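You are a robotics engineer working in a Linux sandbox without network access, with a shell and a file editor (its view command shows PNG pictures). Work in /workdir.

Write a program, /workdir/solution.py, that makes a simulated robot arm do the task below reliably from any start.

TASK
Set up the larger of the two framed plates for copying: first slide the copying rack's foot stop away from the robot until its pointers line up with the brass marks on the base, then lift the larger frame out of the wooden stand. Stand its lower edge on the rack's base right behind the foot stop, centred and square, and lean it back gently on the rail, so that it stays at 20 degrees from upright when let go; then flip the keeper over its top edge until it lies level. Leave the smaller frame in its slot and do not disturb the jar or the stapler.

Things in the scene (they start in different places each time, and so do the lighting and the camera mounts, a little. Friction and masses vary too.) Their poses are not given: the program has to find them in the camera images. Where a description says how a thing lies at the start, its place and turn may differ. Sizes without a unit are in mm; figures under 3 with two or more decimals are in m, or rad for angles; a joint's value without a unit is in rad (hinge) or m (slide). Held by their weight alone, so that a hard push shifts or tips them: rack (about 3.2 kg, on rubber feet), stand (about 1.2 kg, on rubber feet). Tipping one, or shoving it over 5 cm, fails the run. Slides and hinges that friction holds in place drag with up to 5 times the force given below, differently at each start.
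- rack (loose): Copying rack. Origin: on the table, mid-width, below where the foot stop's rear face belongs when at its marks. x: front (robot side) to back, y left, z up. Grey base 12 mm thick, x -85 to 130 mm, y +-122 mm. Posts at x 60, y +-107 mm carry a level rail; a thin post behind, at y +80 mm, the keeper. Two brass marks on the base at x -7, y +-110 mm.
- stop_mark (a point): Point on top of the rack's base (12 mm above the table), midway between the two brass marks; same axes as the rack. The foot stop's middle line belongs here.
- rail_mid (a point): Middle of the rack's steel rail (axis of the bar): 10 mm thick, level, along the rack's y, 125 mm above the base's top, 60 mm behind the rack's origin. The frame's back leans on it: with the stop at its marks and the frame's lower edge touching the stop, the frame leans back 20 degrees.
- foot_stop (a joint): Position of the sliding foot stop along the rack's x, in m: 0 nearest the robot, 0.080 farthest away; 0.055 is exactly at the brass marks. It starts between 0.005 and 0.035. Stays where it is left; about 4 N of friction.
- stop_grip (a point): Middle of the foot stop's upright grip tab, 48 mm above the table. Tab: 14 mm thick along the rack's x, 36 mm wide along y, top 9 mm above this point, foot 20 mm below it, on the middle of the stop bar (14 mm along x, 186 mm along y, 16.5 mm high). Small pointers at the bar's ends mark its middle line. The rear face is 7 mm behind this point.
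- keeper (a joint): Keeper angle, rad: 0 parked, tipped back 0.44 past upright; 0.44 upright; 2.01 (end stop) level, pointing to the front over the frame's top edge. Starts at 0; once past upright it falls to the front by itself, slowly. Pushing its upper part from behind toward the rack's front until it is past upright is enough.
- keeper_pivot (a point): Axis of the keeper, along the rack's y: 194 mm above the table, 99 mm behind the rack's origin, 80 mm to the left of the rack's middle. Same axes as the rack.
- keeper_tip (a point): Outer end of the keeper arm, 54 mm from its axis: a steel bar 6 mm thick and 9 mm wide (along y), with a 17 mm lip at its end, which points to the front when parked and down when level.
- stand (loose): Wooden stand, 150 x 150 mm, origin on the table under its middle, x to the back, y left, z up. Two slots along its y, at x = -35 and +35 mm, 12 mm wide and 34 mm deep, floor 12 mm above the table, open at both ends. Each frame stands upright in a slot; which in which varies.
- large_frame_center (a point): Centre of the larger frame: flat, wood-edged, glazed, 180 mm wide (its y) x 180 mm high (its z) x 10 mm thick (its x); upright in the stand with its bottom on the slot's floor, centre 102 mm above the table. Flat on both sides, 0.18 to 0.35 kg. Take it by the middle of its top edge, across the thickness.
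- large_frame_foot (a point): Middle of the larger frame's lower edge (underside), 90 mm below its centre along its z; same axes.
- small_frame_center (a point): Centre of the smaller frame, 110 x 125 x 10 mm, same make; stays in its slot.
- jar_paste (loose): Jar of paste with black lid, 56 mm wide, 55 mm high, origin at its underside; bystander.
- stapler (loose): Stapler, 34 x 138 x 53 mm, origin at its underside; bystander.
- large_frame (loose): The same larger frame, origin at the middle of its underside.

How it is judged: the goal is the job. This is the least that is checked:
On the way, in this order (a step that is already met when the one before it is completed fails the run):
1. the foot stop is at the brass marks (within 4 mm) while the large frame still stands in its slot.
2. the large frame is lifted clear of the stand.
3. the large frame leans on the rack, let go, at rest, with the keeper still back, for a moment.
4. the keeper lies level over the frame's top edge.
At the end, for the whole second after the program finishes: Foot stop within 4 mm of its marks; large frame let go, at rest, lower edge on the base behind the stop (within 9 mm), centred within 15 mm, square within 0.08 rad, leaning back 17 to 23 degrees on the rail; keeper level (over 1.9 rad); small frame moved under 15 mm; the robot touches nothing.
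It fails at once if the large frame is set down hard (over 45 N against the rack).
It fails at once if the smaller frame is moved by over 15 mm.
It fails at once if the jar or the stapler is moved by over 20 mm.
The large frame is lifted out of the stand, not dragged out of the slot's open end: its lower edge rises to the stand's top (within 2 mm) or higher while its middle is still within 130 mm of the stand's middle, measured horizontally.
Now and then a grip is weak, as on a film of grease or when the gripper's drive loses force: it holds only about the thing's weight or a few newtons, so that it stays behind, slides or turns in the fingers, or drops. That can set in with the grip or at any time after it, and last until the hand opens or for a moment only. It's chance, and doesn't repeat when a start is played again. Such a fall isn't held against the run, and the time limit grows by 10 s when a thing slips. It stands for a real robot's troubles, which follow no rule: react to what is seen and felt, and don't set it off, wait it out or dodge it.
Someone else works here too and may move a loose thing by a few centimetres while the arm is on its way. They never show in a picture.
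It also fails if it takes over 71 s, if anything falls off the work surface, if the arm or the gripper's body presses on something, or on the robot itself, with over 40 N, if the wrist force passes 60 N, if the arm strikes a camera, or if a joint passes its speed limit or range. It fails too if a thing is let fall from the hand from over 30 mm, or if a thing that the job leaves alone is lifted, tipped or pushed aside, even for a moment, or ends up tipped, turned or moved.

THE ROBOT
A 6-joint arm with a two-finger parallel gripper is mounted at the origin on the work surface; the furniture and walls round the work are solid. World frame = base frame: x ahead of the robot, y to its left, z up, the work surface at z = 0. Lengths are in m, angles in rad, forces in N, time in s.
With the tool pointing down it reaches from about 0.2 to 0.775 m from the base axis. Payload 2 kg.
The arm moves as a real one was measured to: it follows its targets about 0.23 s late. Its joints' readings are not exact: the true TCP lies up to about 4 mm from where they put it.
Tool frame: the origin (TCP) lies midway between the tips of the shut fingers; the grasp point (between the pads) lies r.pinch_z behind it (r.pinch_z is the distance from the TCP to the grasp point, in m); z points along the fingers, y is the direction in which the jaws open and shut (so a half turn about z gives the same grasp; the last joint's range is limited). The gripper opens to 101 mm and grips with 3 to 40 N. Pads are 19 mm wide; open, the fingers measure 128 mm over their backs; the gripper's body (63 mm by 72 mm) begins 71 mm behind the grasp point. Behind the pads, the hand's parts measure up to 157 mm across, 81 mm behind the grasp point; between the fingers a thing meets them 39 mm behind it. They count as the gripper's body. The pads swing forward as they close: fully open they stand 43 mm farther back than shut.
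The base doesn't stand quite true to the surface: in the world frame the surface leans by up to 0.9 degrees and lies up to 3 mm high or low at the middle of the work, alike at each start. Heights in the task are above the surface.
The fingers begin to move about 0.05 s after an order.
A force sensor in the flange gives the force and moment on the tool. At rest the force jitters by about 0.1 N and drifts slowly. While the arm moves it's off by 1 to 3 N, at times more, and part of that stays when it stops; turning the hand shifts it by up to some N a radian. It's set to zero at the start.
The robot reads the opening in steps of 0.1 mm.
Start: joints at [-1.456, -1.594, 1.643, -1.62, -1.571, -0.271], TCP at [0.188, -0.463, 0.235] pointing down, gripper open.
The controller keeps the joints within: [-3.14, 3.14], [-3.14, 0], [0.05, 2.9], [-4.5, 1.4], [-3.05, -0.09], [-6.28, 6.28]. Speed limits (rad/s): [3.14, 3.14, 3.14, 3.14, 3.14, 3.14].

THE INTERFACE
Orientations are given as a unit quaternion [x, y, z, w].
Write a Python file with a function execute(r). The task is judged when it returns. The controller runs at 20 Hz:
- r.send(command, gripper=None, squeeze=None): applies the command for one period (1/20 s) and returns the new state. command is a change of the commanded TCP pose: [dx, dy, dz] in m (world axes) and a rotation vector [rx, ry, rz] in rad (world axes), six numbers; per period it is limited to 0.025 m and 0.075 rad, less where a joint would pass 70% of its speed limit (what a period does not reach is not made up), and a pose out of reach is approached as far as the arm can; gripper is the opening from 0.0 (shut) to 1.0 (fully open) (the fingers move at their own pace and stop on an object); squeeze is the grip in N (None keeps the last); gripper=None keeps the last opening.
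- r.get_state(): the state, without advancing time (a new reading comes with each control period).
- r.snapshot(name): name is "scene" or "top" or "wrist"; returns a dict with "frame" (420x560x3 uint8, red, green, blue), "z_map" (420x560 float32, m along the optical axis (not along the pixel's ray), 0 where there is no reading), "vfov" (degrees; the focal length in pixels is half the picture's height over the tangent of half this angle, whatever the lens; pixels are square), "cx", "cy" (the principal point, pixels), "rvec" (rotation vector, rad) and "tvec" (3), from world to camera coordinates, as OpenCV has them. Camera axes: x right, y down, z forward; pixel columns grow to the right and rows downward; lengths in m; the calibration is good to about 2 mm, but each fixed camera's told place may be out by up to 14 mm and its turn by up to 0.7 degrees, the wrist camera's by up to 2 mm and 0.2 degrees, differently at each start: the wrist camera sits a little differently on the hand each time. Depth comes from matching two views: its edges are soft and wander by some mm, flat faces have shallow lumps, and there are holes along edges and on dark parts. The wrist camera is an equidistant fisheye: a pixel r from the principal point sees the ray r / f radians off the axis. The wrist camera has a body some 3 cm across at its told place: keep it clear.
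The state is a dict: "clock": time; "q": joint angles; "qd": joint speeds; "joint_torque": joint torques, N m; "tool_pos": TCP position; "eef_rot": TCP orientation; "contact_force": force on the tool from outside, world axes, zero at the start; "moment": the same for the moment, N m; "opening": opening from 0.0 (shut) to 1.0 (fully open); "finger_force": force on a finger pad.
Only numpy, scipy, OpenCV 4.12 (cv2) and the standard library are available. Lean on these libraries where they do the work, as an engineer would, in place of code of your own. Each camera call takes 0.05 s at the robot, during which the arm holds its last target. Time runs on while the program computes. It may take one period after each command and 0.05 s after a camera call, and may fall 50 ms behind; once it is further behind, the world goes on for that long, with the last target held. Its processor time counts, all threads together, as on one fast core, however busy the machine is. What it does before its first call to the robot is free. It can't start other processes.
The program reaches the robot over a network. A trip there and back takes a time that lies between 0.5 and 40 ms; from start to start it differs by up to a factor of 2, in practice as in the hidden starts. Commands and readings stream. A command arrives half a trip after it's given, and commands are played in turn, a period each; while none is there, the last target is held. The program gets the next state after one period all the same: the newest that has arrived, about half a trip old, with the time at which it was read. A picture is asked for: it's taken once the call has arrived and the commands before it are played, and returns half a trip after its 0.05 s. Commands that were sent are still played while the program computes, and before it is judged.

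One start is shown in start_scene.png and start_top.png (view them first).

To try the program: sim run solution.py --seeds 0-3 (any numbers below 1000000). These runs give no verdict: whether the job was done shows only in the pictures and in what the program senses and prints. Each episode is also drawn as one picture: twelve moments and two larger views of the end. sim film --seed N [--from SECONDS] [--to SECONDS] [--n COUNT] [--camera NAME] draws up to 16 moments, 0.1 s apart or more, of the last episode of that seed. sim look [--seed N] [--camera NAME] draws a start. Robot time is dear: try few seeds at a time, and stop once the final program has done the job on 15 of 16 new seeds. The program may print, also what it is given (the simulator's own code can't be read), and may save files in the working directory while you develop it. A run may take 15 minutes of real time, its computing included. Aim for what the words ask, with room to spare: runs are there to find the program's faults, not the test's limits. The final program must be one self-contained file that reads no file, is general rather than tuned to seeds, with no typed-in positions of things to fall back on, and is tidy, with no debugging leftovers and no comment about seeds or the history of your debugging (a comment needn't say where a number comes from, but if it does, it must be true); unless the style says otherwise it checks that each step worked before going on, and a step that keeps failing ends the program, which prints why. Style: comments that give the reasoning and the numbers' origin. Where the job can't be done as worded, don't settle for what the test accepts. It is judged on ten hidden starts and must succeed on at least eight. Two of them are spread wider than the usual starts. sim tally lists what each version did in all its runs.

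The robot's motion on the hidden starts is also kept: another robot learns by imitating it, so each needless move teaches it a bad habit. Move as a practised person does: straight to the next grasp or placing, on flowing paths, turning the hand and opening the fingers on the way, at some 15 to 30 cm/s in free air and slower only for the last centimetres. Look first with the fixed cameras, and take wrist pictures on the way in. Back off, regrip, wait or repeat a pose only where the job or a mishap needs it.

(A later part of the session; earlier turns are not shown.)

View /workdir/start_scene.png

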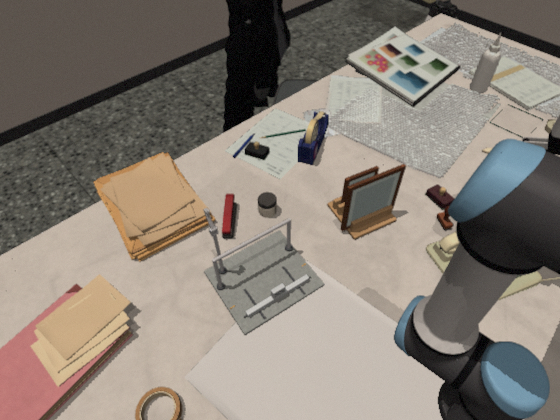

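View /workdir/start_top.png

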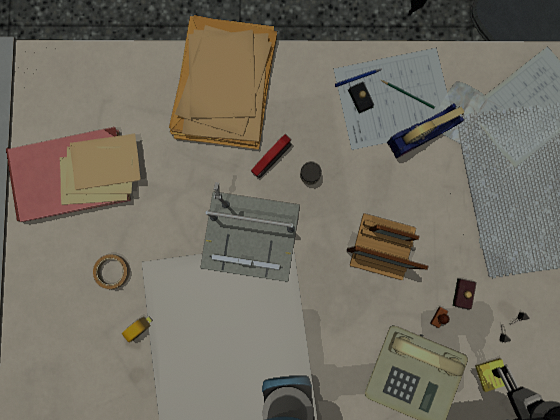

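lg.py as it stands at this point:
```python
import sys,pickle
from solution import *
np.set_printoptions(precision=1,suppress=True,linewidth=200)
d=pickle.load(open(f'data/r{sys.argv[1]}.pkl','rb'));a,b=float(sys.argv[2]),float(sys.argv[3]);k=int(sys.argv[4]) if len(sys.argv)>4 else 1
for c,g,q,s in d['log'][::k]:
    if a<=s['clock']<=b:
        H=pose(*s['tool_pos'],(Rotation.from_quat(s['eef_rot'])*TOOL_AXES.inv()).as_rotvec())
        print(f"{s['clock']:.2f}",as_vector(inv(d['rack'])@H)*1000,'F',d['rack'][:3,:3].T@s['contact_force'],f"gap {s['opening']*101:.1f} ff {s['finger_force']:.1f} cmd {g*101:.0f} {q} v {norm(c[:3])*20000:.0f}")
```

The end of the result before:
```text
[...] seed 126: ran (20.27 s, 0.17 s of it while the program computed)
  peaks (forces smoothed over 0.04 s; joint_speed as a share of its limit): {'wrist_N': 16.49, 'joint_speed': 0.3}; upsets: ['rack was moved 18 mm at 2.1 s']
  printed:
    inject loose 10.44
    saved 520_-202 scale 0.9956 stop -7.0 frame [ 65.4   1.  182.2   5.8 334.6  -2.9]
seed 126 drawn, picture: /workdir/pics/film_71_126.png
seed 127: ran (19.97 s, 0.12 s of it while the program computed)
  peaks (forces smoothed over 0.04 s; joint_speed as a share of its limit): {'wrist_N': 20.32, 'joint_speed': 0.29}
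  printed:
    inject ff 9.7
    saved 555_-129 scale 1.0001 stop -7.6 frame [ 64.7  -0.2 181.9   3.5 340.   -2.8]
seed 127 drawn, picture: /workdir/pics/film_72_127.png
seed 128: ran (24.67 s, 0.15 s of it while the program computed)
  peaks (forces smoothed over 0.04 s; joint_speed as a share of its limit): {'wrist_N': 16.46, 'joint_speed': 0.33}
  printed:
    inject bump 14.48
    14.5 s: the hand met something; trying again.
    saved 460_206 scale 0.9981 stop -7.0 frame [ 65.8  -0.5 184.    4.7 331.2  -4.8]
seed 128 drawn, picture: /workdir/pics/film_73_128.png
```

```bash
cd /workdir; sim film --seed 124 --from 12.5 --to 13.5 --n 8 --camera wrist; grep -v while data/r609*.txt | sed -n 12,70p; python3 lg.py 609_-128 10.1 12.6 2;  python3 lg.py 609_-128 16.5 22 2; python3 lg.py 555_-129 9.2 10.2;python3 lg.py 520_-202 10.3 10.9
```

```text
picture: /workdir/pics/part_0_124.png
7.75 #12 look_at_frame hand [-35.9 195.1 235.5]  frame- [-55.7 405.6 194.1  11.2  -1.7 491.5]
8.15 #13 look_at_frame hand [-44.5 290.4 241.9]  frame- [-55.7 405.6 194.1  11.2  -1.7 491.5]
8.30 > take_frame
8.35 #14 look_at_frame hand [-48.8 336.8 244.9]  frame* [-45.7 414.7 192.6   0.    0.  473.2]
8.75 #15 look_at_frame hand [-50.5 401.  248.4]  frame* [-46.2 415.8 192.4   0.    0.  485.9]
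9.15 #16 look_at_frame hand [-45.8 414.4 225. ]  frame* [-46.3 416.1 192.5   0.    0.  483.3]
10.25 > lift
10.80 #17 look_at_grip hand [-46.2 416.2 188.4]  held [-0.8 -0.5  3.9  0.   0.   0. ]
11.15 #18 look_at_grip hand [-46.2 416.2 214.7]  held [ -0.7  -0.5 -22.4   0.    0.    0. ]
11.15 > recover_frame
11.15 > take_frame
11.26 #19 look_at_frame hand [-46.2 416.1 216. ]  frame* [-46.9 415.2 192.6   0.    0.  490. ]
11.66 #20 look_at_frame hand [-46.2 416.  208.3]  frame* [-46.7 415.6 192.5   0.    0.  484.8]
12.66 > lift
13.21 #21 look_at_grip hand [-46.6 415.6 188.1]  held [-1.2 -0.2 33.3  0.   0.   0. ]
13.21 > carry
13.61 #22 look_at_grip hand [-43.1 416.  225.1]  held [-1.2 -0.3 33.5  0.   0.   0. ]
14.06 #23 look_at_grip hand [-16.3 416.1 231.2]  held [-1.2 -0.3 33.4  0.   0.   0. ]
14.41 #24 look_at_grip hand [  1.3 402.2 231. ]  held [-0.8 -0.2 33.4  0.   0.   0. ]
14.81 #25 look_at_grip hand [  4.5 336.3 231.3]  held [-1.  -0.3 33.4  0.   0.   0. ]
15.16 #26 look_at_grip hand [  4.5 270.  231.3]  held [-1.1 -0.2 33.4  0.   0.   0. ]
15.52 #27 look_at_grip hand [  4.4 203.8 231.3]  held [-1.1 -0.3 33.5  0.   0.   0. ]
15.92 #28 look_at_grip hand [  4.4 127.8 230.4]  held [-1.1 -0.3 33.3  0.   0.   0. ]
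16.22 > stand_on_rack
16.32 #29 look_at_grip hand [  4.3  50.9 230.9]  held [-1.1 -0.2 33.5  0.   0.   0. ]
16.72 #30 look_at_grip hand [ 22.1   4.3 226.8]  held [-1.3 -0.2 33.3  0.   0.   0. ]
17.07 #31 look_at_grip hand [ 49.9   0.3 212.1]  held [-1.3 -0.2 33.3  0.   0.   0. ]
18.27 > recover_frame
18.27 > back_off
19.37 > take_frame
19.47 #33 look_at_frame hand [ 59.9   0.1 224.3]  frame* [ 65.   11.6 182.2   1.5 326.1   2.2]
19.82 #34 look_at_frame hand [ 59.6   0.9 219.5]  frame* [ 64.9  10.3 182.2  -3.7 326.1  -3. ]
20.18 #35 look_at_frame hand [ 57.9   5.6 190.3]  frame* [ 65.1  10.4 182.2  -0.2 326.1   2.1]
20.57 #36 look_at_frame hand [ 66.4   9.6 189.8]  frame* [ 65.2  10.8 182.1   0.8 326.1   3.7]
21.68 > lift
22.18 #37 look_at_grip hand [ 57.3  10.7 173.9]  held [-0.9 -0.3 33.   0.   0.   0. ]
22.18 > carry
22.18 > stand_on_rack
22.27 #38 look_at_grip hand [ 58.9  10.7 186.1]  held [-1.  -0.2 33.2  0.   0.   0. ]
22.62 #39 look_at_grip hand [ 60.5   7.7 210.7]  held [-1.  -0.3 33.2  0.   0.   0. ]
22.98 #40 look_at_grip hand [ 53.8   1.  198.4]  held [-1.2 -0.3 33.1  0.   0.   0. ]
23.63 #41 look_at_grip hand [ 43.1   0.3 162.3]  held [-0.7  0.2 25.6  0.   0.   0. ]
24.68 > check_leaning
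25.08 #42 look_at_frame hand [ 61.5   0.3 170.8]  frame* [ 65.5   1.  183.    0.9 340.4  -1.6]
25.08 > flip_keeper
25.48 #43 look_at_rack hand [ 78.6   1.6 204.1] rack* [ 609.4 -128.8    1.2  -12.1   -0.8 -131.8] stop -7.5
25.83 #44 look_at_rack hand [107.    8.1 220. ] rack* [ 609.8 -128.5    1.4  -11.1   -1.7 -131.6] stop -7.5
26.23 #45 look_at_rack hand [144.3  37.  226.9] rack* [ 609.6 -127.9    1.2  -10.3   -1.3 -131.7] stop -7.5
10.10 [-46.6 415.  159.8   0.6   1.2 483.5] F [ 0.1 -0.1  0.1] gap 17.8 ff 0.0 cmd 0 22.0 v 0
10.20 [-46.5 415.1 159.8   0.7   0.7 483.5] F [0.5 0.4 2.3] gap 9.5 ff 21.0 cmd 0 22.0 v 0
10.30 [-46.4 415.1 159.8   0.7   0.5 483.6] F [0.2 0.2 2.4] gap 9.5 ff 21.0 cmd 0 22.0 v 23
10.40 [-46.6 415.  160.    0.6   1.2 483.5] F [ 0.4  0.3 -1.7] gap 9.5 ff 20.4 cmd 0 22.0 v 70
10.50 [-46.7 415.  162.1   0.5   1.9 483.5] F [-0.3  0.  -2.3] gap 9.5 ff 19.3 cmd 0 22.0 v 117
10.60 [-46.7 415.  167.9   0.5   2.  483.5] F [ 0.4 -0.1 -2.5] gap 9.5 ff 15.3 cmd 0 22.0 v 140
10.70 [-46.6 415.  177.4   0.5   1.9 483.6] F [ 0.7 -0.3 -2.8] gap 9.2 ff 15.6 cmd 0 22.0 v 140
10.80 [-46.4 415.1 189.4   0.5   1.7 483.6] F [-0.2 -0.2 -1. ] gap 8.6 ff 15.7 cmd 0 22.0 v 117
10.95 [-46.2 415.2 206.9   0.7   0.5 483.6] F [-0.1 -1.2 -0.7] gap 0.0 ff 0.0 cmd 0 22.0 v 0
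11.05 [-46.3 415.1 212.9   0.7   0.5 483.6] F [-0.1 -0.2  0.1] gap -0.0 ff 0.0 cmd 0 22.0 v 0
11.15 [-46.4 415.1 215.7   0.6   0.8 483.6] F [ 0.6 -0.1 -0.2] gap -0.0 ff 0.0 cmd 0 22.0 v 0
11.36 [-46.5 415.  217.5   0.6   1.1 483.6] F [-0.1 -0.1 -0.6] gap 11.4 ff 0.0 cmd 42 22.0 v 23
11.46 [-46.5 415.  217.3   0.6   1.  483.6] F [ 0.4  0.5 -0.2] gap 24.2 ff 0.0 cmd 42 22.0 v 70
11.56 [-46.5 415.  215.    0.6   0.8 483.9] F [-0.3 -0.6  0.6] gap 36.8 ff 0.0 cmd 42 22.0 v 117
11.66 [-46.4 414.9 209.3   0.7   0.6 484.6] F [-0.7 -0.6  0.6] gap 42.0 ff 0.0 cmd 42 22.0 v 140
11.81 [-46.6 414.7 195.6   0.6   1.2 486.1] F [-0.1 -0.1 -0.1] gap 42.0 ff 0.0 cmd 42 22.0 v 120
11.91 [-46.7 414.6 186.2   0.6   1.  486.8] F [-0.2 -0.   1.6] gap 42.0 ff 0.0 cmd 42 22.0 v 78
12.01 [-46.8 414.5 176.5   0.6   1.3 487. ] F [-0.3 -0.4  0.1] gap 42.0 ff 0.0 cmd 42 22.0 v 31
12.11 [-46.9 414.5 168.7   0.5   1.5 486.5] F [-0.1 -0.2 -0.1] gap 42.0 ff 0.0 cmd 42 22.0 v 5
12.21 [-47.  414.5 163.8   0.5   1.6 485.9] F [-0.8  0.3 -0.2] gap 42.0 ff 0.0 cmd 42 22.0 v 0
12.31 [-47.  414.5 161.4   0.6   1.4 485.5] F [ 0.2  0.2 -0.4] gap 42.0 ff 0.0 cmd 0 22.0 v 0
12.41 [-47.  414.5 160.3   0.6   1.3 485.3] F [-0.4  0.3  0.3] gap 30.6 ff 0.0 cmd 0 22.0 v 0
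12.51 [-47.  414.5 159.8   0.6   1.2 485.2] F [0.1 0.2 0.3] gap 17.8 ff 0.0 cmd 0 22.0 v 0
16.57 [  9.8  13.  231.1   2.2  27.7  -0.1] F [-0.8 -2.4 -3. ] gap 9.5 ff 20.2 cmd 0 22.0 v 140
16.67 [ 17.2   5.8 229.4   1.9  61.3  -0.3] F [-0.2 -2.6 -3.6] gap 9.5 ff 20.2 cmd 0 22.0 v 139
16.82 [ 33.5   0.8 224.9   1.9 132.7  -0.3] F [ 1.9  0.3 -4.6] gap 9.5 ff 20.1 cmd 14 22.0 v 100
16.92 [ 42.   -0.2 221.2   1.5 173.   -0.2] F [ 1.1 -0.6 -1. ] gap 14.1 ff 0.0 cmd 14 40.0 v 83
17.02 [ 48.4  -0.6 216.    1.  206.5  -0.1] F [ 1.5 -1.   0.3] gap 14.1 ff 0.0 cmd 14 40.0 v 100
17.17 [ 52.   -0.6 204.8   0.6 236.3   0. ] F [ 1.2 -0.4 -1.1] gap 14.1 ff 0.0 cmd 0 40.0 v 100
17.27 [ 51.9  -0.6 197.8   0.4 244.5   0.1] F [ 1.2 -1.3  0.3] gap 2.7 ff 0.0 cmd 0 40.0 v 86
17.37 [ 50.9  -0.6 190.6   0.2 248.3   0.1] F [ 1.8  0.2 10.8] gap 0.0 ff 7.8 cmd 0 40.0 v 0
17.47 [ 51.1  -0.8 189.1  -1.8 242.4  -0.1] F [ 2.3  1.2 50.1] gap 0.1 ff 24.5 cmd 0 40.0 v 0
17.57 [ 51.4  -0.9 188.4  -2.9 238.5  -0.1] F [ 9.7  0.3 53. ] gap 0.1 ff 27.1 cmd 0 40.0 v 0
17.67 [ 51.9  -1.1 187.5  -3.4 236.3  -0.3] F [12.9 -0.5 50.3] gap 0.1 ff 25.7 cmd 0 40.0 v 0
17.77 [ 51.1  -0.8 185.1  -2.1 240.6  -0.2] F [12.5  0.1 35.9] gap 0.1 ff 18.9 cmd 0 40.0 v 0
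17.87 [ 51.3  -0.8 185.   -2.2 240.   -0.2] F [12.1 -0.  36.4] gap 0.1 ff 19.2 cmd 0 40.0 v 0
17.97 [ 51.3  -0.8 185.   -2.3 239.8  -0.2] F [12.1  0.3 36.7] gap 0.1 ff 19.4 cmd 0 40.0 v 0
18.07 [ 51.3  -0.8 185.   -2.3 239.7  -0.2] F [12.4  0.1 37.1] gap 0.1 ff 19.5 cmd 0 40.0 v 0
18.17 [ 51.3  -0.8 185.   -2.3 239.7  -0.2] F [12.4  0.  37.1] gap 0.1 ff 19.6 cmd 0 40.0 v 0
18.27 [ 51.3  -0.8 185.   -2.3 239.7  -0.2] F [12.3  0.4 37.1] gap 0.1 ff 19.6 cmd 0 40.0 v 0
18.37 [ 51.1  -0.8 184.8  -2.2 240.3  -0.2] F [10.3 -0.1 32.1] gap 5.2 ff 17.1 cmd 42 40.0 v 0
18.47 [ 48.7  -0.8 184.5  -2.1 247.2   0.1] F [-21.   -0.5  40.3] gap 17.3 ff 17.1 cmd 42 40.0 v 23
18.57 [ 48.6  -0.7 183.5  -1.2 249.4   0.1] F [ 0.9 -1.4  3.1] gap 30.5 ff 0.8 cmd 42 40.0 v 70
18.67 [ 49.5  -0.5 183.8  -0.1 251.1   0.1] F [ 0.1  0.2 -0.8] gap 41.7 ff 0.0 cmd 42 40.0 v 117
18.77 [ 51.   -0.5 189.3   0.  251.5   0.1] F [ 0.1 -0.4 -1.3] gap 42.0 ff 0.0 cmd 42 40.0 v 127
18.87 [ 53.6  -0.6 198.3  -0.  251.3   0.1] F [ 0.5 -0.1 -1.4] gap 42.0 ff 0.0 cmd 42 40.0 v 80
18.97 [ 56.2  -0.6 208.   -0.1 250.9   0. ] F [ 0.8 -0.   0.2] gap 42.0 ff 0.0 cmd 42 40.0 v 33
19.07 [ 58.2  -0.6 215.8  -0.2 250.6   0. ] F [-0.1 -0.7 -0.7] gap 42.0 ff 0.0 cmd 42 40.0 v 0
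19.17 [ 59.3  -0.6 220.4  -0.2 250.6   0. ] F [ 0.2 -0.9 -0.6] gap 42.0 ff 0.0 cmd 42 40.0 v 0
19.27 [ 59.7  -0.6 222.6  -0.1 250.8   0.1] F [ 0.3 -1.1  0. ] gap 42.0 ff 0.0 cmd 42 40.0 v 0
19.37 [ 59.9  -0.5 223.7  -0.1 250.9   0. ] F [ 0.3 -0.5  0.2] gap 42.0 ff 0.0 cmd 42 40.0 v 0
19.57 [ 60.1  -0.5 224.3  -0.1 251.    0.1] F [ 0.3 -0.5 -0.4] gap 42.0 ff 0.0 cmd 42 40.0 v 23
19.68 [ 60.1  -0.5 224.   -0.2 251.3   0.1] F [ 0.4 -0.7 -0.1] gap 42.0 ff 0.0 cmd 42 40.0 v 70
19.77 [ 59.9  -0.1 221.7  -0.1 253.7   0.1] F [ 0.2 -0.9 -0.3] gap 42.0 ff 0.0 cmd 42 40.0 v 117
19.93 [ 59.2   1.4 212.1   0.2 263.5   0.4] F [ 0.8 -0.4 -1.2] gap 42.0 ff 0.0 cmd 42 40.0 v 140
20.02 [ 58.6   2.6 204.    0.3 271.8   0.6] F [ 0.9 -0.1  0.1] gap 42.0 ff 0.0 cmd 42 40.0 v 96
20.12 [ 58.    4.1 194.4   0.3 282.6   0.5] F [ 1.2 -0.9  0.2] gap 42.0 ff 0.0 cmd 42 40.0 v 31
20.27 [ 58.9   6.4 184.5  -0.4 300.1  -0.2] F [ 0.6 -0.5 -0.9] gap 42.0 ff 0.0 cmd 42 40.0 v 82
20.38 [ 60.7   7.5 183.3  -0.9 309.   -0.6] F [-0.5 -0.8 -1.6] gap 42.0 ff 0.0 cmd 42 40.0 v 79
20.48 [ 63.8   8.3 186.4  -1.2 316.   -0.4] F [-0.3 -0.2 -0.7] gap 42.0 ff 0.0 cmd 42 40.0 v 16
20.57 [ 66.4   8.9 189.6  -1.1 320.5   0.3] F [ 0.3 -0.9 -0.3] gap 42.0 ff 0.0 cmd 42 40.0 v 93
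20.73 [ 66.7   9.5 187.4  -0.4 324.9   1.5] F [ 0.7 -0.6  0.3] gap 42.0 ff 0.0 cmd 42 40.0 v 130
20.82 [ 65.3   9.6 182.2  -0.2 325.7   1.9] F [ 0.4 -0.8  1. ] gap 42.0 ff 0.0 cmd 42 40.0 v 110
20.93 [ 62.8   9.7 174.    0.1 326.4   2.4] F [ 1.2 -2.  -0.8] gap 42.0 ff 0.0 cmd 42 40.0 v 68
21.02 [ 59.9   9.8 165.4   0.5 327.    2.8] F [ 0.1 -0.6 -0.1] gap 42.0 ff 0.0 cmd 42 40.0 v 32
21.12 [ 57.5  10.  158.6   0.8 327.3   3.2] F [ 0.9 -1.9  0.2] gap 42.0 ff 0.0 cmd 42 40.0 v 5
21.23 [ 56.   10.1 154.3   0.9 327.3   3.5] F [-0.  -0.6 -0.6] gap 42.0 ff 0.0 cmd 42 40.0 v 0
21.32 [ 55.2  10.1 152.    1.  327.2   3.7] F [ 0.7 -1.  -0.6] gap 42.0 ff 0.0 cmd 0 22.0 v 0
21.43 [ 54.8  10.1 151.    1.  327.1   3.7] F [ 0.9 -1.  -0.4] gap 30.6 ff 0.0 cmd 0 22.0 v 0
21.52 [ 54.6  10.1 150.6   1.  327.    3.8] F [ 0.6 -0.9 -0. ] gap 17.8 ff 0.0 cmd 0 22.0 v 0
21.62 [ 54.5  10.1 150.6   0.9 327.    3.8] F [-0.5 -0.5  3.9] gap 9.7 ff 18.6 cmd 0 22.0 v 0
21.73 [ 54.4  10.1 150.7   0.9 327.    3.8] F [-0.4 -0.8  4.4] gap 9.7 ff 18.5 cmd 0 22.0 v 23
21.82 [ 54.3  10.1 150.9   1.  327.5   3.8] F [-1.2 -0.6  2. ] gap 9.6 ff 18.6 cmd 0 22.0 v 70
21.93 [ 54.8  10.2 152.9   1.2 327.5   3.8] F [ 0.2 -1.3 -4.6] gap 9.5 ff 19.0 cmd 0 22.0 v 117
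9.20 [ -32.5  252.5  159.2   -1.     1.6 -130.5] F [0.5 0.2 0.2] gap 11.5 ff 0.0 cmd 0 22.0 v 0
9.25 [ -32.4  252.5  159.3   -1.     1.2 -130.5] F [0.2 0.3 3.8] gap 9.5 ff 20.0 cmd 0 22.0 v 0
9.30 [ -32.4  252.5  159.2   -1.1    1.2 -130.5] F [-0.3  0.5  3.7] gap 9.5 ff 20.1 cmd 0 22.0 v 0
9.35 [ -32.4  252.5  159.2   -1.1    1.1 -130.5] F [-0.4  0.2  4.3] gap 9.5 ff 20.1 cmd 0 22.0 v 23
9.40 [ -32.4  252.5  159.3   -1.1    1.2 -130.5] F [-0.   0.2  2.1] gap 9.5 ff 19.9 cmd 0 22.0 v 47
9.45 [ -32.6  252.5  159.4   -1.     1.9 -130.5] F [ 1.   0.2 -3.3] gap 9.5 ff 19.2 cmd 0 22.0 v 70
9.50 [ -32.7  252.5  160.    -0.9    2.4 -130.5] F [ 0.4  0.  -4.2] gap 9.5 ff 19.2 cmd 0 22.0 v 93
9.55 [ -32.8  252.6  161.5   -0.8    2.6 -130.5] F [ 1.1 -0.6 -4. ] gap 9.5 ff 19.2 cmd 0 22.0 v 117
9.60 [ -32.7  252.6  163.9   -0.8    2.7 -130.5] F [ 2.  -0.6 -4.1] gap 9.5 ff 19.2 cmd 0 22.0 v 140
9.65 [ -32.7  252.6  167.3   -0.8    2.8 -130.5] F [ 1.5 -0.  -4.4] gap 9.5 ff 19.2 cmd 0 22.0 v 140
9.70 [ -32.7  252.5  171.6   -0.8    2.8 -130.5] F [ 0.9  1.1 -5.4] gap 9.5 ff 19.2 cmd 0 22.0 v 140
9.75 [ -32.6  252.5  176.8   -0.8    2.7 -130.5] F [ 1.4 -0.3 -4.8] gap 9.5 ff 19.2 cmd 0 22.0 v 140
9.80 [ -32.5  252.5  182.5   -0.9    2.6 -130.5] F [ 1.  -0.2 -4.8] gap 9.5 ff 19.2 cmd 0 22.0 v 140
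9.90 [ -32.2  252.5  194.8   -0.9    2.1 -130.5] F [ 0.8 -0.5 -3.1] gap 9.5 ff 19.2 cmd 0 22.0 v 123
9.95 [ -32.2  252.5  200.1   -0.9    2.  -130.5] F [ 0.8 -0.3 -5. ] gap 9.5 ff 19.2 cmd 0 22.0 v 109
10.00 [ -32.3  252.3  205.1   -0.9    2.1 -130.4] F [ 1.4  0.3 -5.2] gap 9.5 ff 19.2 cmd 0 22.0 v 117
10.05 [ -32.2  251.7  210.1   -0.8    2.1 -130. ] F [ 0.7  0.4 -3.7] gap 9.5 ff 19.2 cmd 0 22.0 v 144
10.10 [ -32.   250.1  214.8   -0.8    2.1 -128.9] F [ 0.   1.6 -3.2] gap 9.5 ff 19.2 cmd 0 22.0 v 181
10.15 [ -31.6  247.2  218.9   -0.8    1.9 -127.2] F [ 0.2  2.3 -3.4] gap 9.5 ff 19.2 cmd 0 22.0 v 224
10.20 [ -30.9  242.6  222.4   -0.8    1.8 -124.7] F [-0.3  2.4 -5.1] gap 9.5 ff 19.2 cmd 0 22.0 v 270
10.34 [  52.7  288.1  229.9   -0.8    1.8 -412.5] F [-1.2 -0.4 -2.7] gap 9.5 ff 19.3 cmd 0 22.0 v 270
10.39 [  48.2  277.3  230.2   -0.8    1.8 -397.2] F [-0.8  0.1 -3. ] gap 9.5 ff 19.3 cmd 0 22.0 v 270
10.44 [  43.5  266.   230.4   -0.8    1.8 -381.2] F [ 1.3  0.2 -2.1] gap 9.5 ff 19.3 cmd 0 22.0 v 270
10.55 [  33.1  241.5  230.6   -1.     1.9 -346.6] F [-0.9 -1.6 -2. ] gap 9.5 ff 19.3 cmd 0 22.0 v 264
10.60 [  29.1  232.2  230.6   -0.9    1.9 -333.4] F [-0.1 -0.  -2.7] gap 9.5 ff 19.3 cmd 0 22.0 v 253
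10.65 [  25.1  223.   230.6   -0.7    1.9 -319.9] F [ 1.1  0.5 -1.9] gap 9.5 ff 19.3 cmd 0 22.0 v 243
10.70 [  21.2  213.4  230.7   -0.7    1.8 -305.7] F [-0.6  0.5 -3. ] gap 9.5 ff 19.3 cmd 0 22.0 v 234
10.75 [  17.5  203.2  230.7   -0.7    1.9 -291. ] F [-1.  -0.3 -2.4] gap 9.5 ff 19.3 cmd 0 22.0 v 226
10.80 [  14.1  192.6  230.7   -0.7    1.7 -275.9] F [-0.2 -0.6 -2.2] gap 9.5 ff 19.3 cmd 0 22.0 v 220
10.90 [   8.8  171.7  230.7   -0.8    1.8 -246.4] F [ 0.1 -1.1 -3.5] gap 9.5 ff 19.2 cmd 0 22.0 v 220
```

View /workdir/pics/part_0_124.png

```bash
cd /workdir; python3 lg.py 609_-128 22.1 24.7; python3 lg.py 460_206 14.3 17.5 2
```

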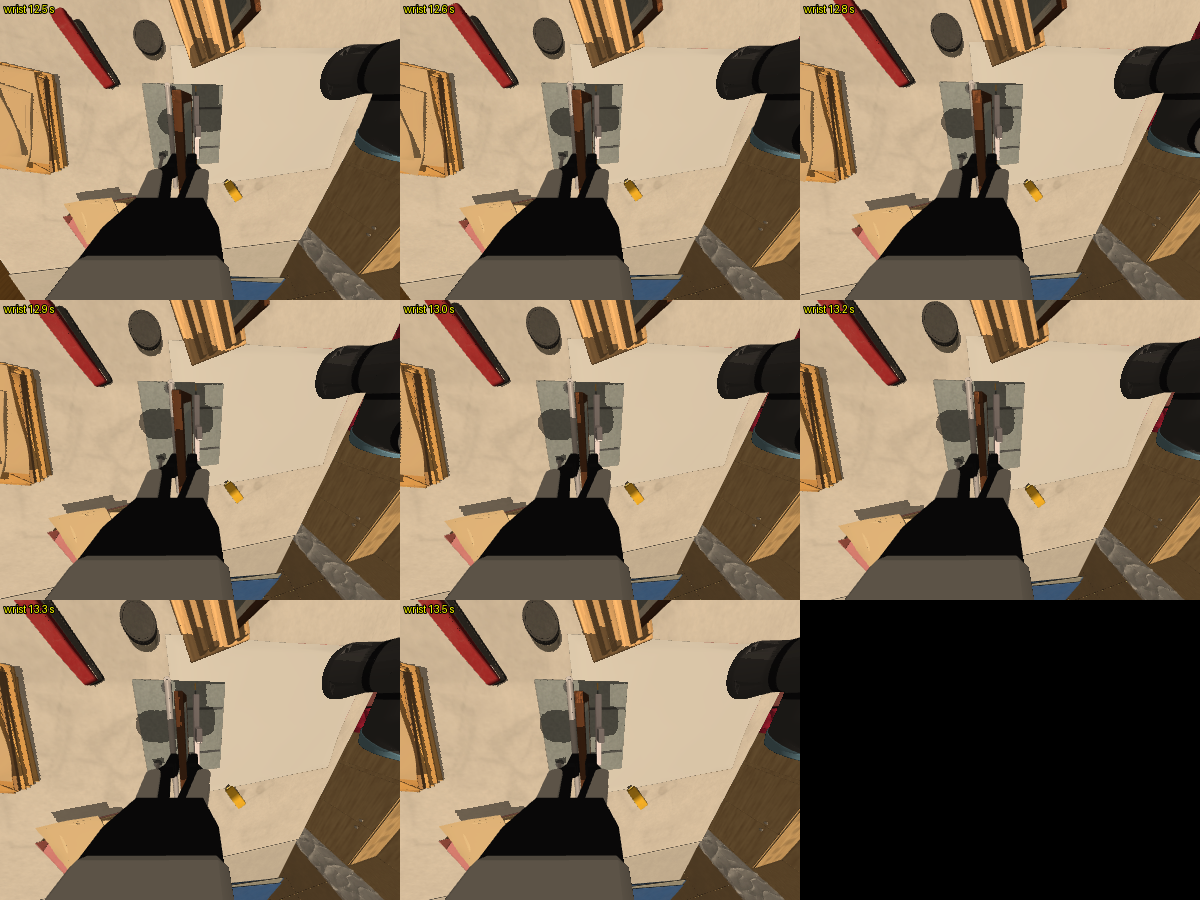

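```text
22.12 [ 56.6  10.1 168.    1.3 327.9   3.8] F [ 0.8 -2.  -4.9] gap 9.5 ff 19.0 cmd 0 22.0 v 140
22.18 [ 57.4  10.1 173.7   1.3 327.8   3.8] F [ 0.6 -2.4 -4.1] gap 9.5 ff 19.0 cmd 0 22.0 v 137
22.27 [ 59.   10.  185.9   1.2 327.3   3.8] F [ 1.  -0.8 -2.2] gap 9.5 ff 19.0 cmd 0 22.0 v 114
22.38 [ 60.1  10.  195.8   1.1 327.    3.8] F [ 1.  -1.  -2.6] gap 9.5 ff 19.0 cmd 0 22.0 v 85
22.43 [ 60.4  10.  199.7   1.1 326.6   3.8] F [ 0.5 -0.7 -4.4] gap 9.5 ff 19.0 cmd 0 22.0 v 65
22.48 [ 60.6   9.7 203.1   1.1 324.7   3.6] F [ 1.  -0.4 -4.2] gap 9.5 ff 19.0 cmd 0 22.0 v 42
22.52 [ 60.7   9.1 206.3   1.  320.1   3.5] F [ 0.9  0.7 -3.8] gap 9.5 ff 19.0 cmd 0 22.0 v 49
22.57 [ 60.5   8.2 208.8   0.9 313.4   3.2] F [ 0.8 -0.1 -3.7] gap 9.5 ff 19.0 cmd 0 22.0 v 77
22.62 [ 60.1   7.  210.4   0.6 304.7   2.7] F [ 0.3  0.3 -3.2] gap 9.5 ff 19.0 cmd 0 22.0 v 92
22.73 [ 58.6   4.1 210.4   0.1 285.    1.7] F [ 0.3 -0.8 -4.2] gap 9.5 ff 19.0 cmd 0 22.0 v 93
22.77 [ 57.6   2.9 209.4  -0.1 276.4   1.2] F [-0.7 -0.2 -3.8] gap 9.5 ff 19.0 cmd 0 22.0 v 100
22.82 [ 56.7   1.8 207.7  -0.3 269.    0.8] F [ 0.4  0.2 -3.3] gap 9.5 ff 19.0 cmd 0 22.0 v 100
22.88 [ 55.6   1.  205.2  -0.5 263.3   0.5] F [ 1.2 -1.  -3.2] gap 9.5 ff 19.0 cmd 0 22.0 v 100
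22.93 [ 54.5   0.5 201.9  -0.5 259.3   0.3] F [ 1.2 -0.2 -2.8] gap 9.5 ff 19.0 cmd 0 22.0 v 90
22.98 [ 53.3   0.1 198.1  -0.4 256.6   0.2] F [ 0.7 -0.8 -3.1] gap 9.5 ff 19.0 cmd 0 22.0 v 82
23.08 [ 50.8  -0.3 189.6  -0.1 253.6   0.1] F [-0.3 -1.7 -3.3] gap 9.5 ff 18.9 cmd 0 22.0 v 74
23.13 [ 49.8  -0.4 186.3   0.  252.9   0.1] F [ 0.5 -0.4 -2.9] gap 9.5 ff 19.0 cmd 0 22.0 v 65
23.18 [ 49.   -0.4 183.4   0.1 252.2   0.1] F [ 0.6 -0.3 -2.8] gap 9.5 ff 19.0 cmd 0 22.0 v 57
23.23 [ 48.2  -0.5 180.4   0.2 251.8   0.1] F [ 0.4  0.  -3.7] gap 9.5 ff 19.0 cmd 0 22.0 v 49
23.28 [ 47.3  -0.5 177.5   0.2 251.5   0.1] F [ 0.1 -0.2 -3.9] gap 9.5 ff 19.0 cmd 0 22.0 v 50
23.33 [ 46.6  -0.5 174.7   0.2 251.4   0.1] F [ 0.2 -0.9 -3.6] gap 9.5 ff 19.0 cmd 0 22.0 v 44
23.38 [ 45.8  -0.5 172.    0.1 251.3   0.1] F [ 0.2  0.1 -3.9] gap 9.5 ff 19.0 cmd 0 22.0 v 36
23.43 [ 45.1  -0.5 169.5   0.1 251.3   0.1] F [ 0.3  0.  -3.3] gap 9.5 ff 19.0 cmd 0 22.0 v 28
23.48 [ 44.4  -0.5 167.2  -0.  251.3   0. ] F [ 0.4 -0.2 -3.1] gap 9.5 ff 19.0 cmd 0 22.0 v 19
23.53 [ 43.8  -0.5 165.2  -0.2 251.3   0. ] F [ 1.  -0.8 -3.3] gap 9.5 ff 19.0 cmd 0 22.0 v 11
23.58 [ 43.3  -0.5 163.5  -0.3 251.3   0. ] F [ 2.5 -0.5 -3.5] gap 9.5 ff 19.1 cmd 0 22.0 v 3
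23.63 [ 43.   -0.5 162.2  -0.4 251.1   0. ] F [ 0.8 -0.8  1.1] gap 9.3 ff 19.5 cmd 0 22.0 v 2
23.73 [ 42.6  -0.6 160.8  -0.9 250.2  -0. ] F [ 0.5 -0.8  2. ] gap 9.3 ff 20.8 cmd 0 22.0 v 67
23.78 [ 42.6  -0.5 160.6  -1.  250.1  -0. ] F [ 1.3 -0.3  3.6] gap 8.6 ff 40.3 cmd 0 40.0 v 13
23.83 [ 42.7  -0.4 160.8  -0.9 251.2   0. ] F [ 0.3 -0.6 -0.9] gap 8.6 ff 39.5 cmd 0 40.0 v 20
23.88 [ 42.9  -0.4 160.8  -0.6 253.5   0. ] F [ 0.3 -0.8 -2.5] gap 8.6 ff 39.2 cmd 0 40.0 v 25
23.93 [ 43.4  -0.5 161.   -0.5 256.6   0. ] F [-0.1 -0.6 -3.1] gap 8.6 ff 39.0 cmd 0 40.0 v 31
23.98 [ 44.2  -0.5 161.   -0.4 261.1  -0. ] F [-0.3 -0.3 -3.2] gap 8.6 ff 38.9 cmd 0 40.0 v 38
24.03 [ 45.2  -0.5 161.   -0.3 267.2  -0. ] F [ 0.  -0.1 -3.6] gap 8.6 ff 38.9 cmd 0 40.0 v 38
24.08 [ 46.4  -0.5 160.9  -0.3 274.8  -0. ] F [-0.  -0.5 -4.2] gap 8.6 ff 38.9 cmd 0 40.0 v 36
24.13 [ 47.9  -0.5 160.7  -0.3 283.7  -0.1] F [ 0.2 -0.1 -4.3] gap 8.6 ff 38.9 cmd 0 40.0 v 29
24.18 [ 49.4  -0.5 160.4  -0.2 293.4  -0.1] F [ 1.6 -1.1 -3. ] gap 8.6 ff 38.9 cmd 0 40.0 v 25
24.23 [ 51.   -0.5 160.   -0.2 303.2  -0.1] F [-0.7 -0.8 -3.3] gap 8.6 ff 39.0 cmd 0 40.0 v 18
24.28 [ 52.4  -0.6 159.6  -0.2 312.6  -0.1] F [ 0.2 -0.3 -3.4] gap 8.6 ff 39.0 cmd 0 40.0 v 11
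24.33 [ 53.7  -0.6 159.1  -0.2 321.1  -0.1] F [ 0.8 -0.6 -3.7] gap 8.6 ff 39.0 cmd 0 40.0 v 5
24.38 [ 54.7  -0.6 158.8  -0.2 328.3  -0. ] F [ 0.3 -0.7 -4.2] gap 8.6 ff 39.0 cmd 0 40.0 v 0
24.43 [ 55.5  -0.5 158.4  -0.2 334.   -0. ] F [ 0.1 -0.5 -4. ] gap 8.6 ff 39.0 cmd 0 40.0 v 0
24.48 [ 56.1  -0.5 158.3  -0.2 338.   -0. ] F [ 0.3 -0.6 -3.7] gap 8.6 ff 39.0 cmd 0 40.0 v 0
24.53 [ 56.5  -0.5 158.1  -0.2 341.   -0. ] F [ 0.2 -0.7 -3.8] gap 8.6 ff 39.0 cmd 0 40.0 v 0
24.58 [ 56.7  -0.5 158.   -0.2 343.1  -0. ] F [-0.  -0.8 -3.3] gap 8.6 ff 39.0 cmd 30 40.0 v 0
24.63 [ 56.9  -0.5 158.   -0.3 344.4  -0. ] F [ 0.1 -0.9 -0.4] gap 13.7 ff 0.0 cmd 30 40.0 v 0
24.68 [ 57.   -0.5 158.2  -0.4 345.   -0. ] F [ 0.6 -0.6 -0.3] gap 20.0 ff 0.0 cmd 30 40.0 v 0
14.34 [ 26.9  -1.9 277.9  -0.3  95.5   1.5] F [-0.4 -0.6 -1.5] gap 9.5 ff 19.7 cmd 0 22.0 v 140
14.44 [ 32.8  -1.6 266.7  -0.4 123.6   0.9] F [ 0.4  0.3 -1.6] gap 9.5 ff 19.7 cmd 0 22.0 v 140
14.59 [ 41.3  -1.5 250.1  -0.6 164.9   0.4] F [ 0.  -0.9 -2. ] gap 9.5 ff 19.7 cmd 0 22.0 v 478
14.69 [ 42.8  -1.7 246.5  -1.1 173.3   0.1] F [ 0.7 -0.1 -3.8] gap 9.5 ff 19.7 cmd 0 22.0 v 0
14.79 [ 41.2  -1.5 250.3  -0.7 164.4   0.4] F [ 0.3 -0.2 -2.1] gap 9.5 ff 19.7 cmd 0 22.0 v 0
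14.94 [ 39.5  -1.5 253.6  -0.6 156.5   0.6] F [ 0.1 -0.2 -2.8] gap 9.5 ff 19.7 cmd 0 22.0 v 23
15.04 [ 39.   -1.6 254.7  -0.7 154.7   0.6] F [ 0.4  0.  -2.9] gap 9.5 ff 19.7 cmd 0 22.0 v 70
15.14 [ 39.   -1.6 257.5  -0.7 154.    0.6] F [ 1.   0.8 -3.3] gap 9.5 ff 19.7 cmd 0 22.0 v 117
15.24 [ 39.2  -1.5 263.4  -0.8 153.7   0.5] F [ 1.1  1.4 -3.8] gap 9.5 ff 19.7 cmd 0 22.0 v 140
15.34 [ 39.8  -1.5 273.   -0.8 153.5   0.5] F [-0.2 -0.4 -4.4] gap 9.5 ff 19.7 cmd 0 22.0 v 140
15.49 [ 41.1  -1.5 291.   -0.7 152.9   0.5] F [ 0.4  0.  -3. ] gap 9.5 ff 19.8 cmd 0 22.0 v 93
15.59 [ 41.6  -1.5 300.9  -0.6 153.1   0.5] F [ 0.3 -0.1 -3.7] gap 9.5 ff 19.7 cmd 0 22.0 v 14
15.69 [ 42.5  -1.4 307.7  -0.6 155.    0.5] F [-0.3 -0.2 -2.8] gap 9.5 ff 19.8 cmd 0 22.0 v 95
15.79 [ 43.7  -1.4 309.   -0.6 159.8   0.5] F [-0.1 -0.3 -2.1] gap 9.5 ff 19.8 cmd 0 22.0 v 140
15.94 [ 45.9  -1.3 300.4  -0.8 172.6   0.5] F [ 0.8  1.1 -2.9] gap 9.5 ff 19.8 cmd 0 22.0 v 140
16.04 [ 47.6  -1.2 291.9  -0.7 181.2   0.5] F [-0.1  1.3 -2.1] gap 9.5 ff 19.8 cmd 0 22.0 v 140
16.14 [ 49.4  -1.1 280.7  -0.8 192.    0.4] F [ 0.9  1.  -0.8] gap 9.5 ff 19.8 cmd 0 22.0 v 140
16.30 [ 52.5  -1.1 260.8  -1.  210.5   0.3] F [ 1.5  1.4 -4. ] gap 9.5 ff 19.7 cmd 0 22.0 v 140
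16.40 [ 54.   -1.  250.4  -1.1 219.8   0.3] F [ 0.5  1.  -2.6] gap 9.5 ff 19.7 cmd 0 22.0 v 129
16.50 [ 55.6  -0.9 239.3  -1.3 229.3   0.2] F [ 0.3 -0.4 -2.5] gap 9.5 ff 19.7 cmd 0 22.0 v 115
16.65 [ 56.8  -0.8 222.   -1.9 241.8   0. ] F [ 0.3 -0.2 -4.4] gap 9.5 ff 19.7 cmd 0 22.0 v 102
16.75 [ 56.6  -0.7 213.   -2.1 246.3  -0. ] F [-0.4 -0.4 -3.7] gap 9.5 ff 19.7 cmd 0 22.0 v 100
16.85 [ 55.5  -0.6 204.1  -2.2 248.6  -0. ] F [ 0.2 -0.8 -3. ] gap 9.5 ff 19.7 cmd 0 22.0 v 90
16.95 [ 53.7  -0.6 195.   -2.2 249.8  -0. ] F [ 0.6 -0.4 -2.1] gap 9.5 ff 19.7 cmd 0 22.0 v 74
17.10 [ 50.8  -0.5 183.2  -2.1 250.9  -0. ] F [ 0.4 -0.4 -2.6] gap 9.5 ff 19.7 cmd 0 22.0 v 57
17.20 [ 49.3  -0.5 177.4  -2.  250.9   0. ] F [ 0.5 -0.5 -3. ] gap 9.5 ff 19.7 cmd 0 22.0 v 50
17.30 [ 47.7  -0.5 172.1  -2.1 251.    0. ] F [ 0.3 -0.3 -2.8] gap 9.5 ff 19.7 cmd 0 22.0 v 37
17.40 [ 46.2  -0.6 167.4  -2.2 251.   -0. ] F [ 0.6 -1.4 -3.1] gap 9.5 ff 19.7 cmd 0 22.0 v 21
17.50 [ 44.9  -0.6 163.6  -2.5 251.   -0. ] F [ 0.5 -0.4 -2.5] gap 9.5 ff 19.7 cmd 0 22.0 v 4
```

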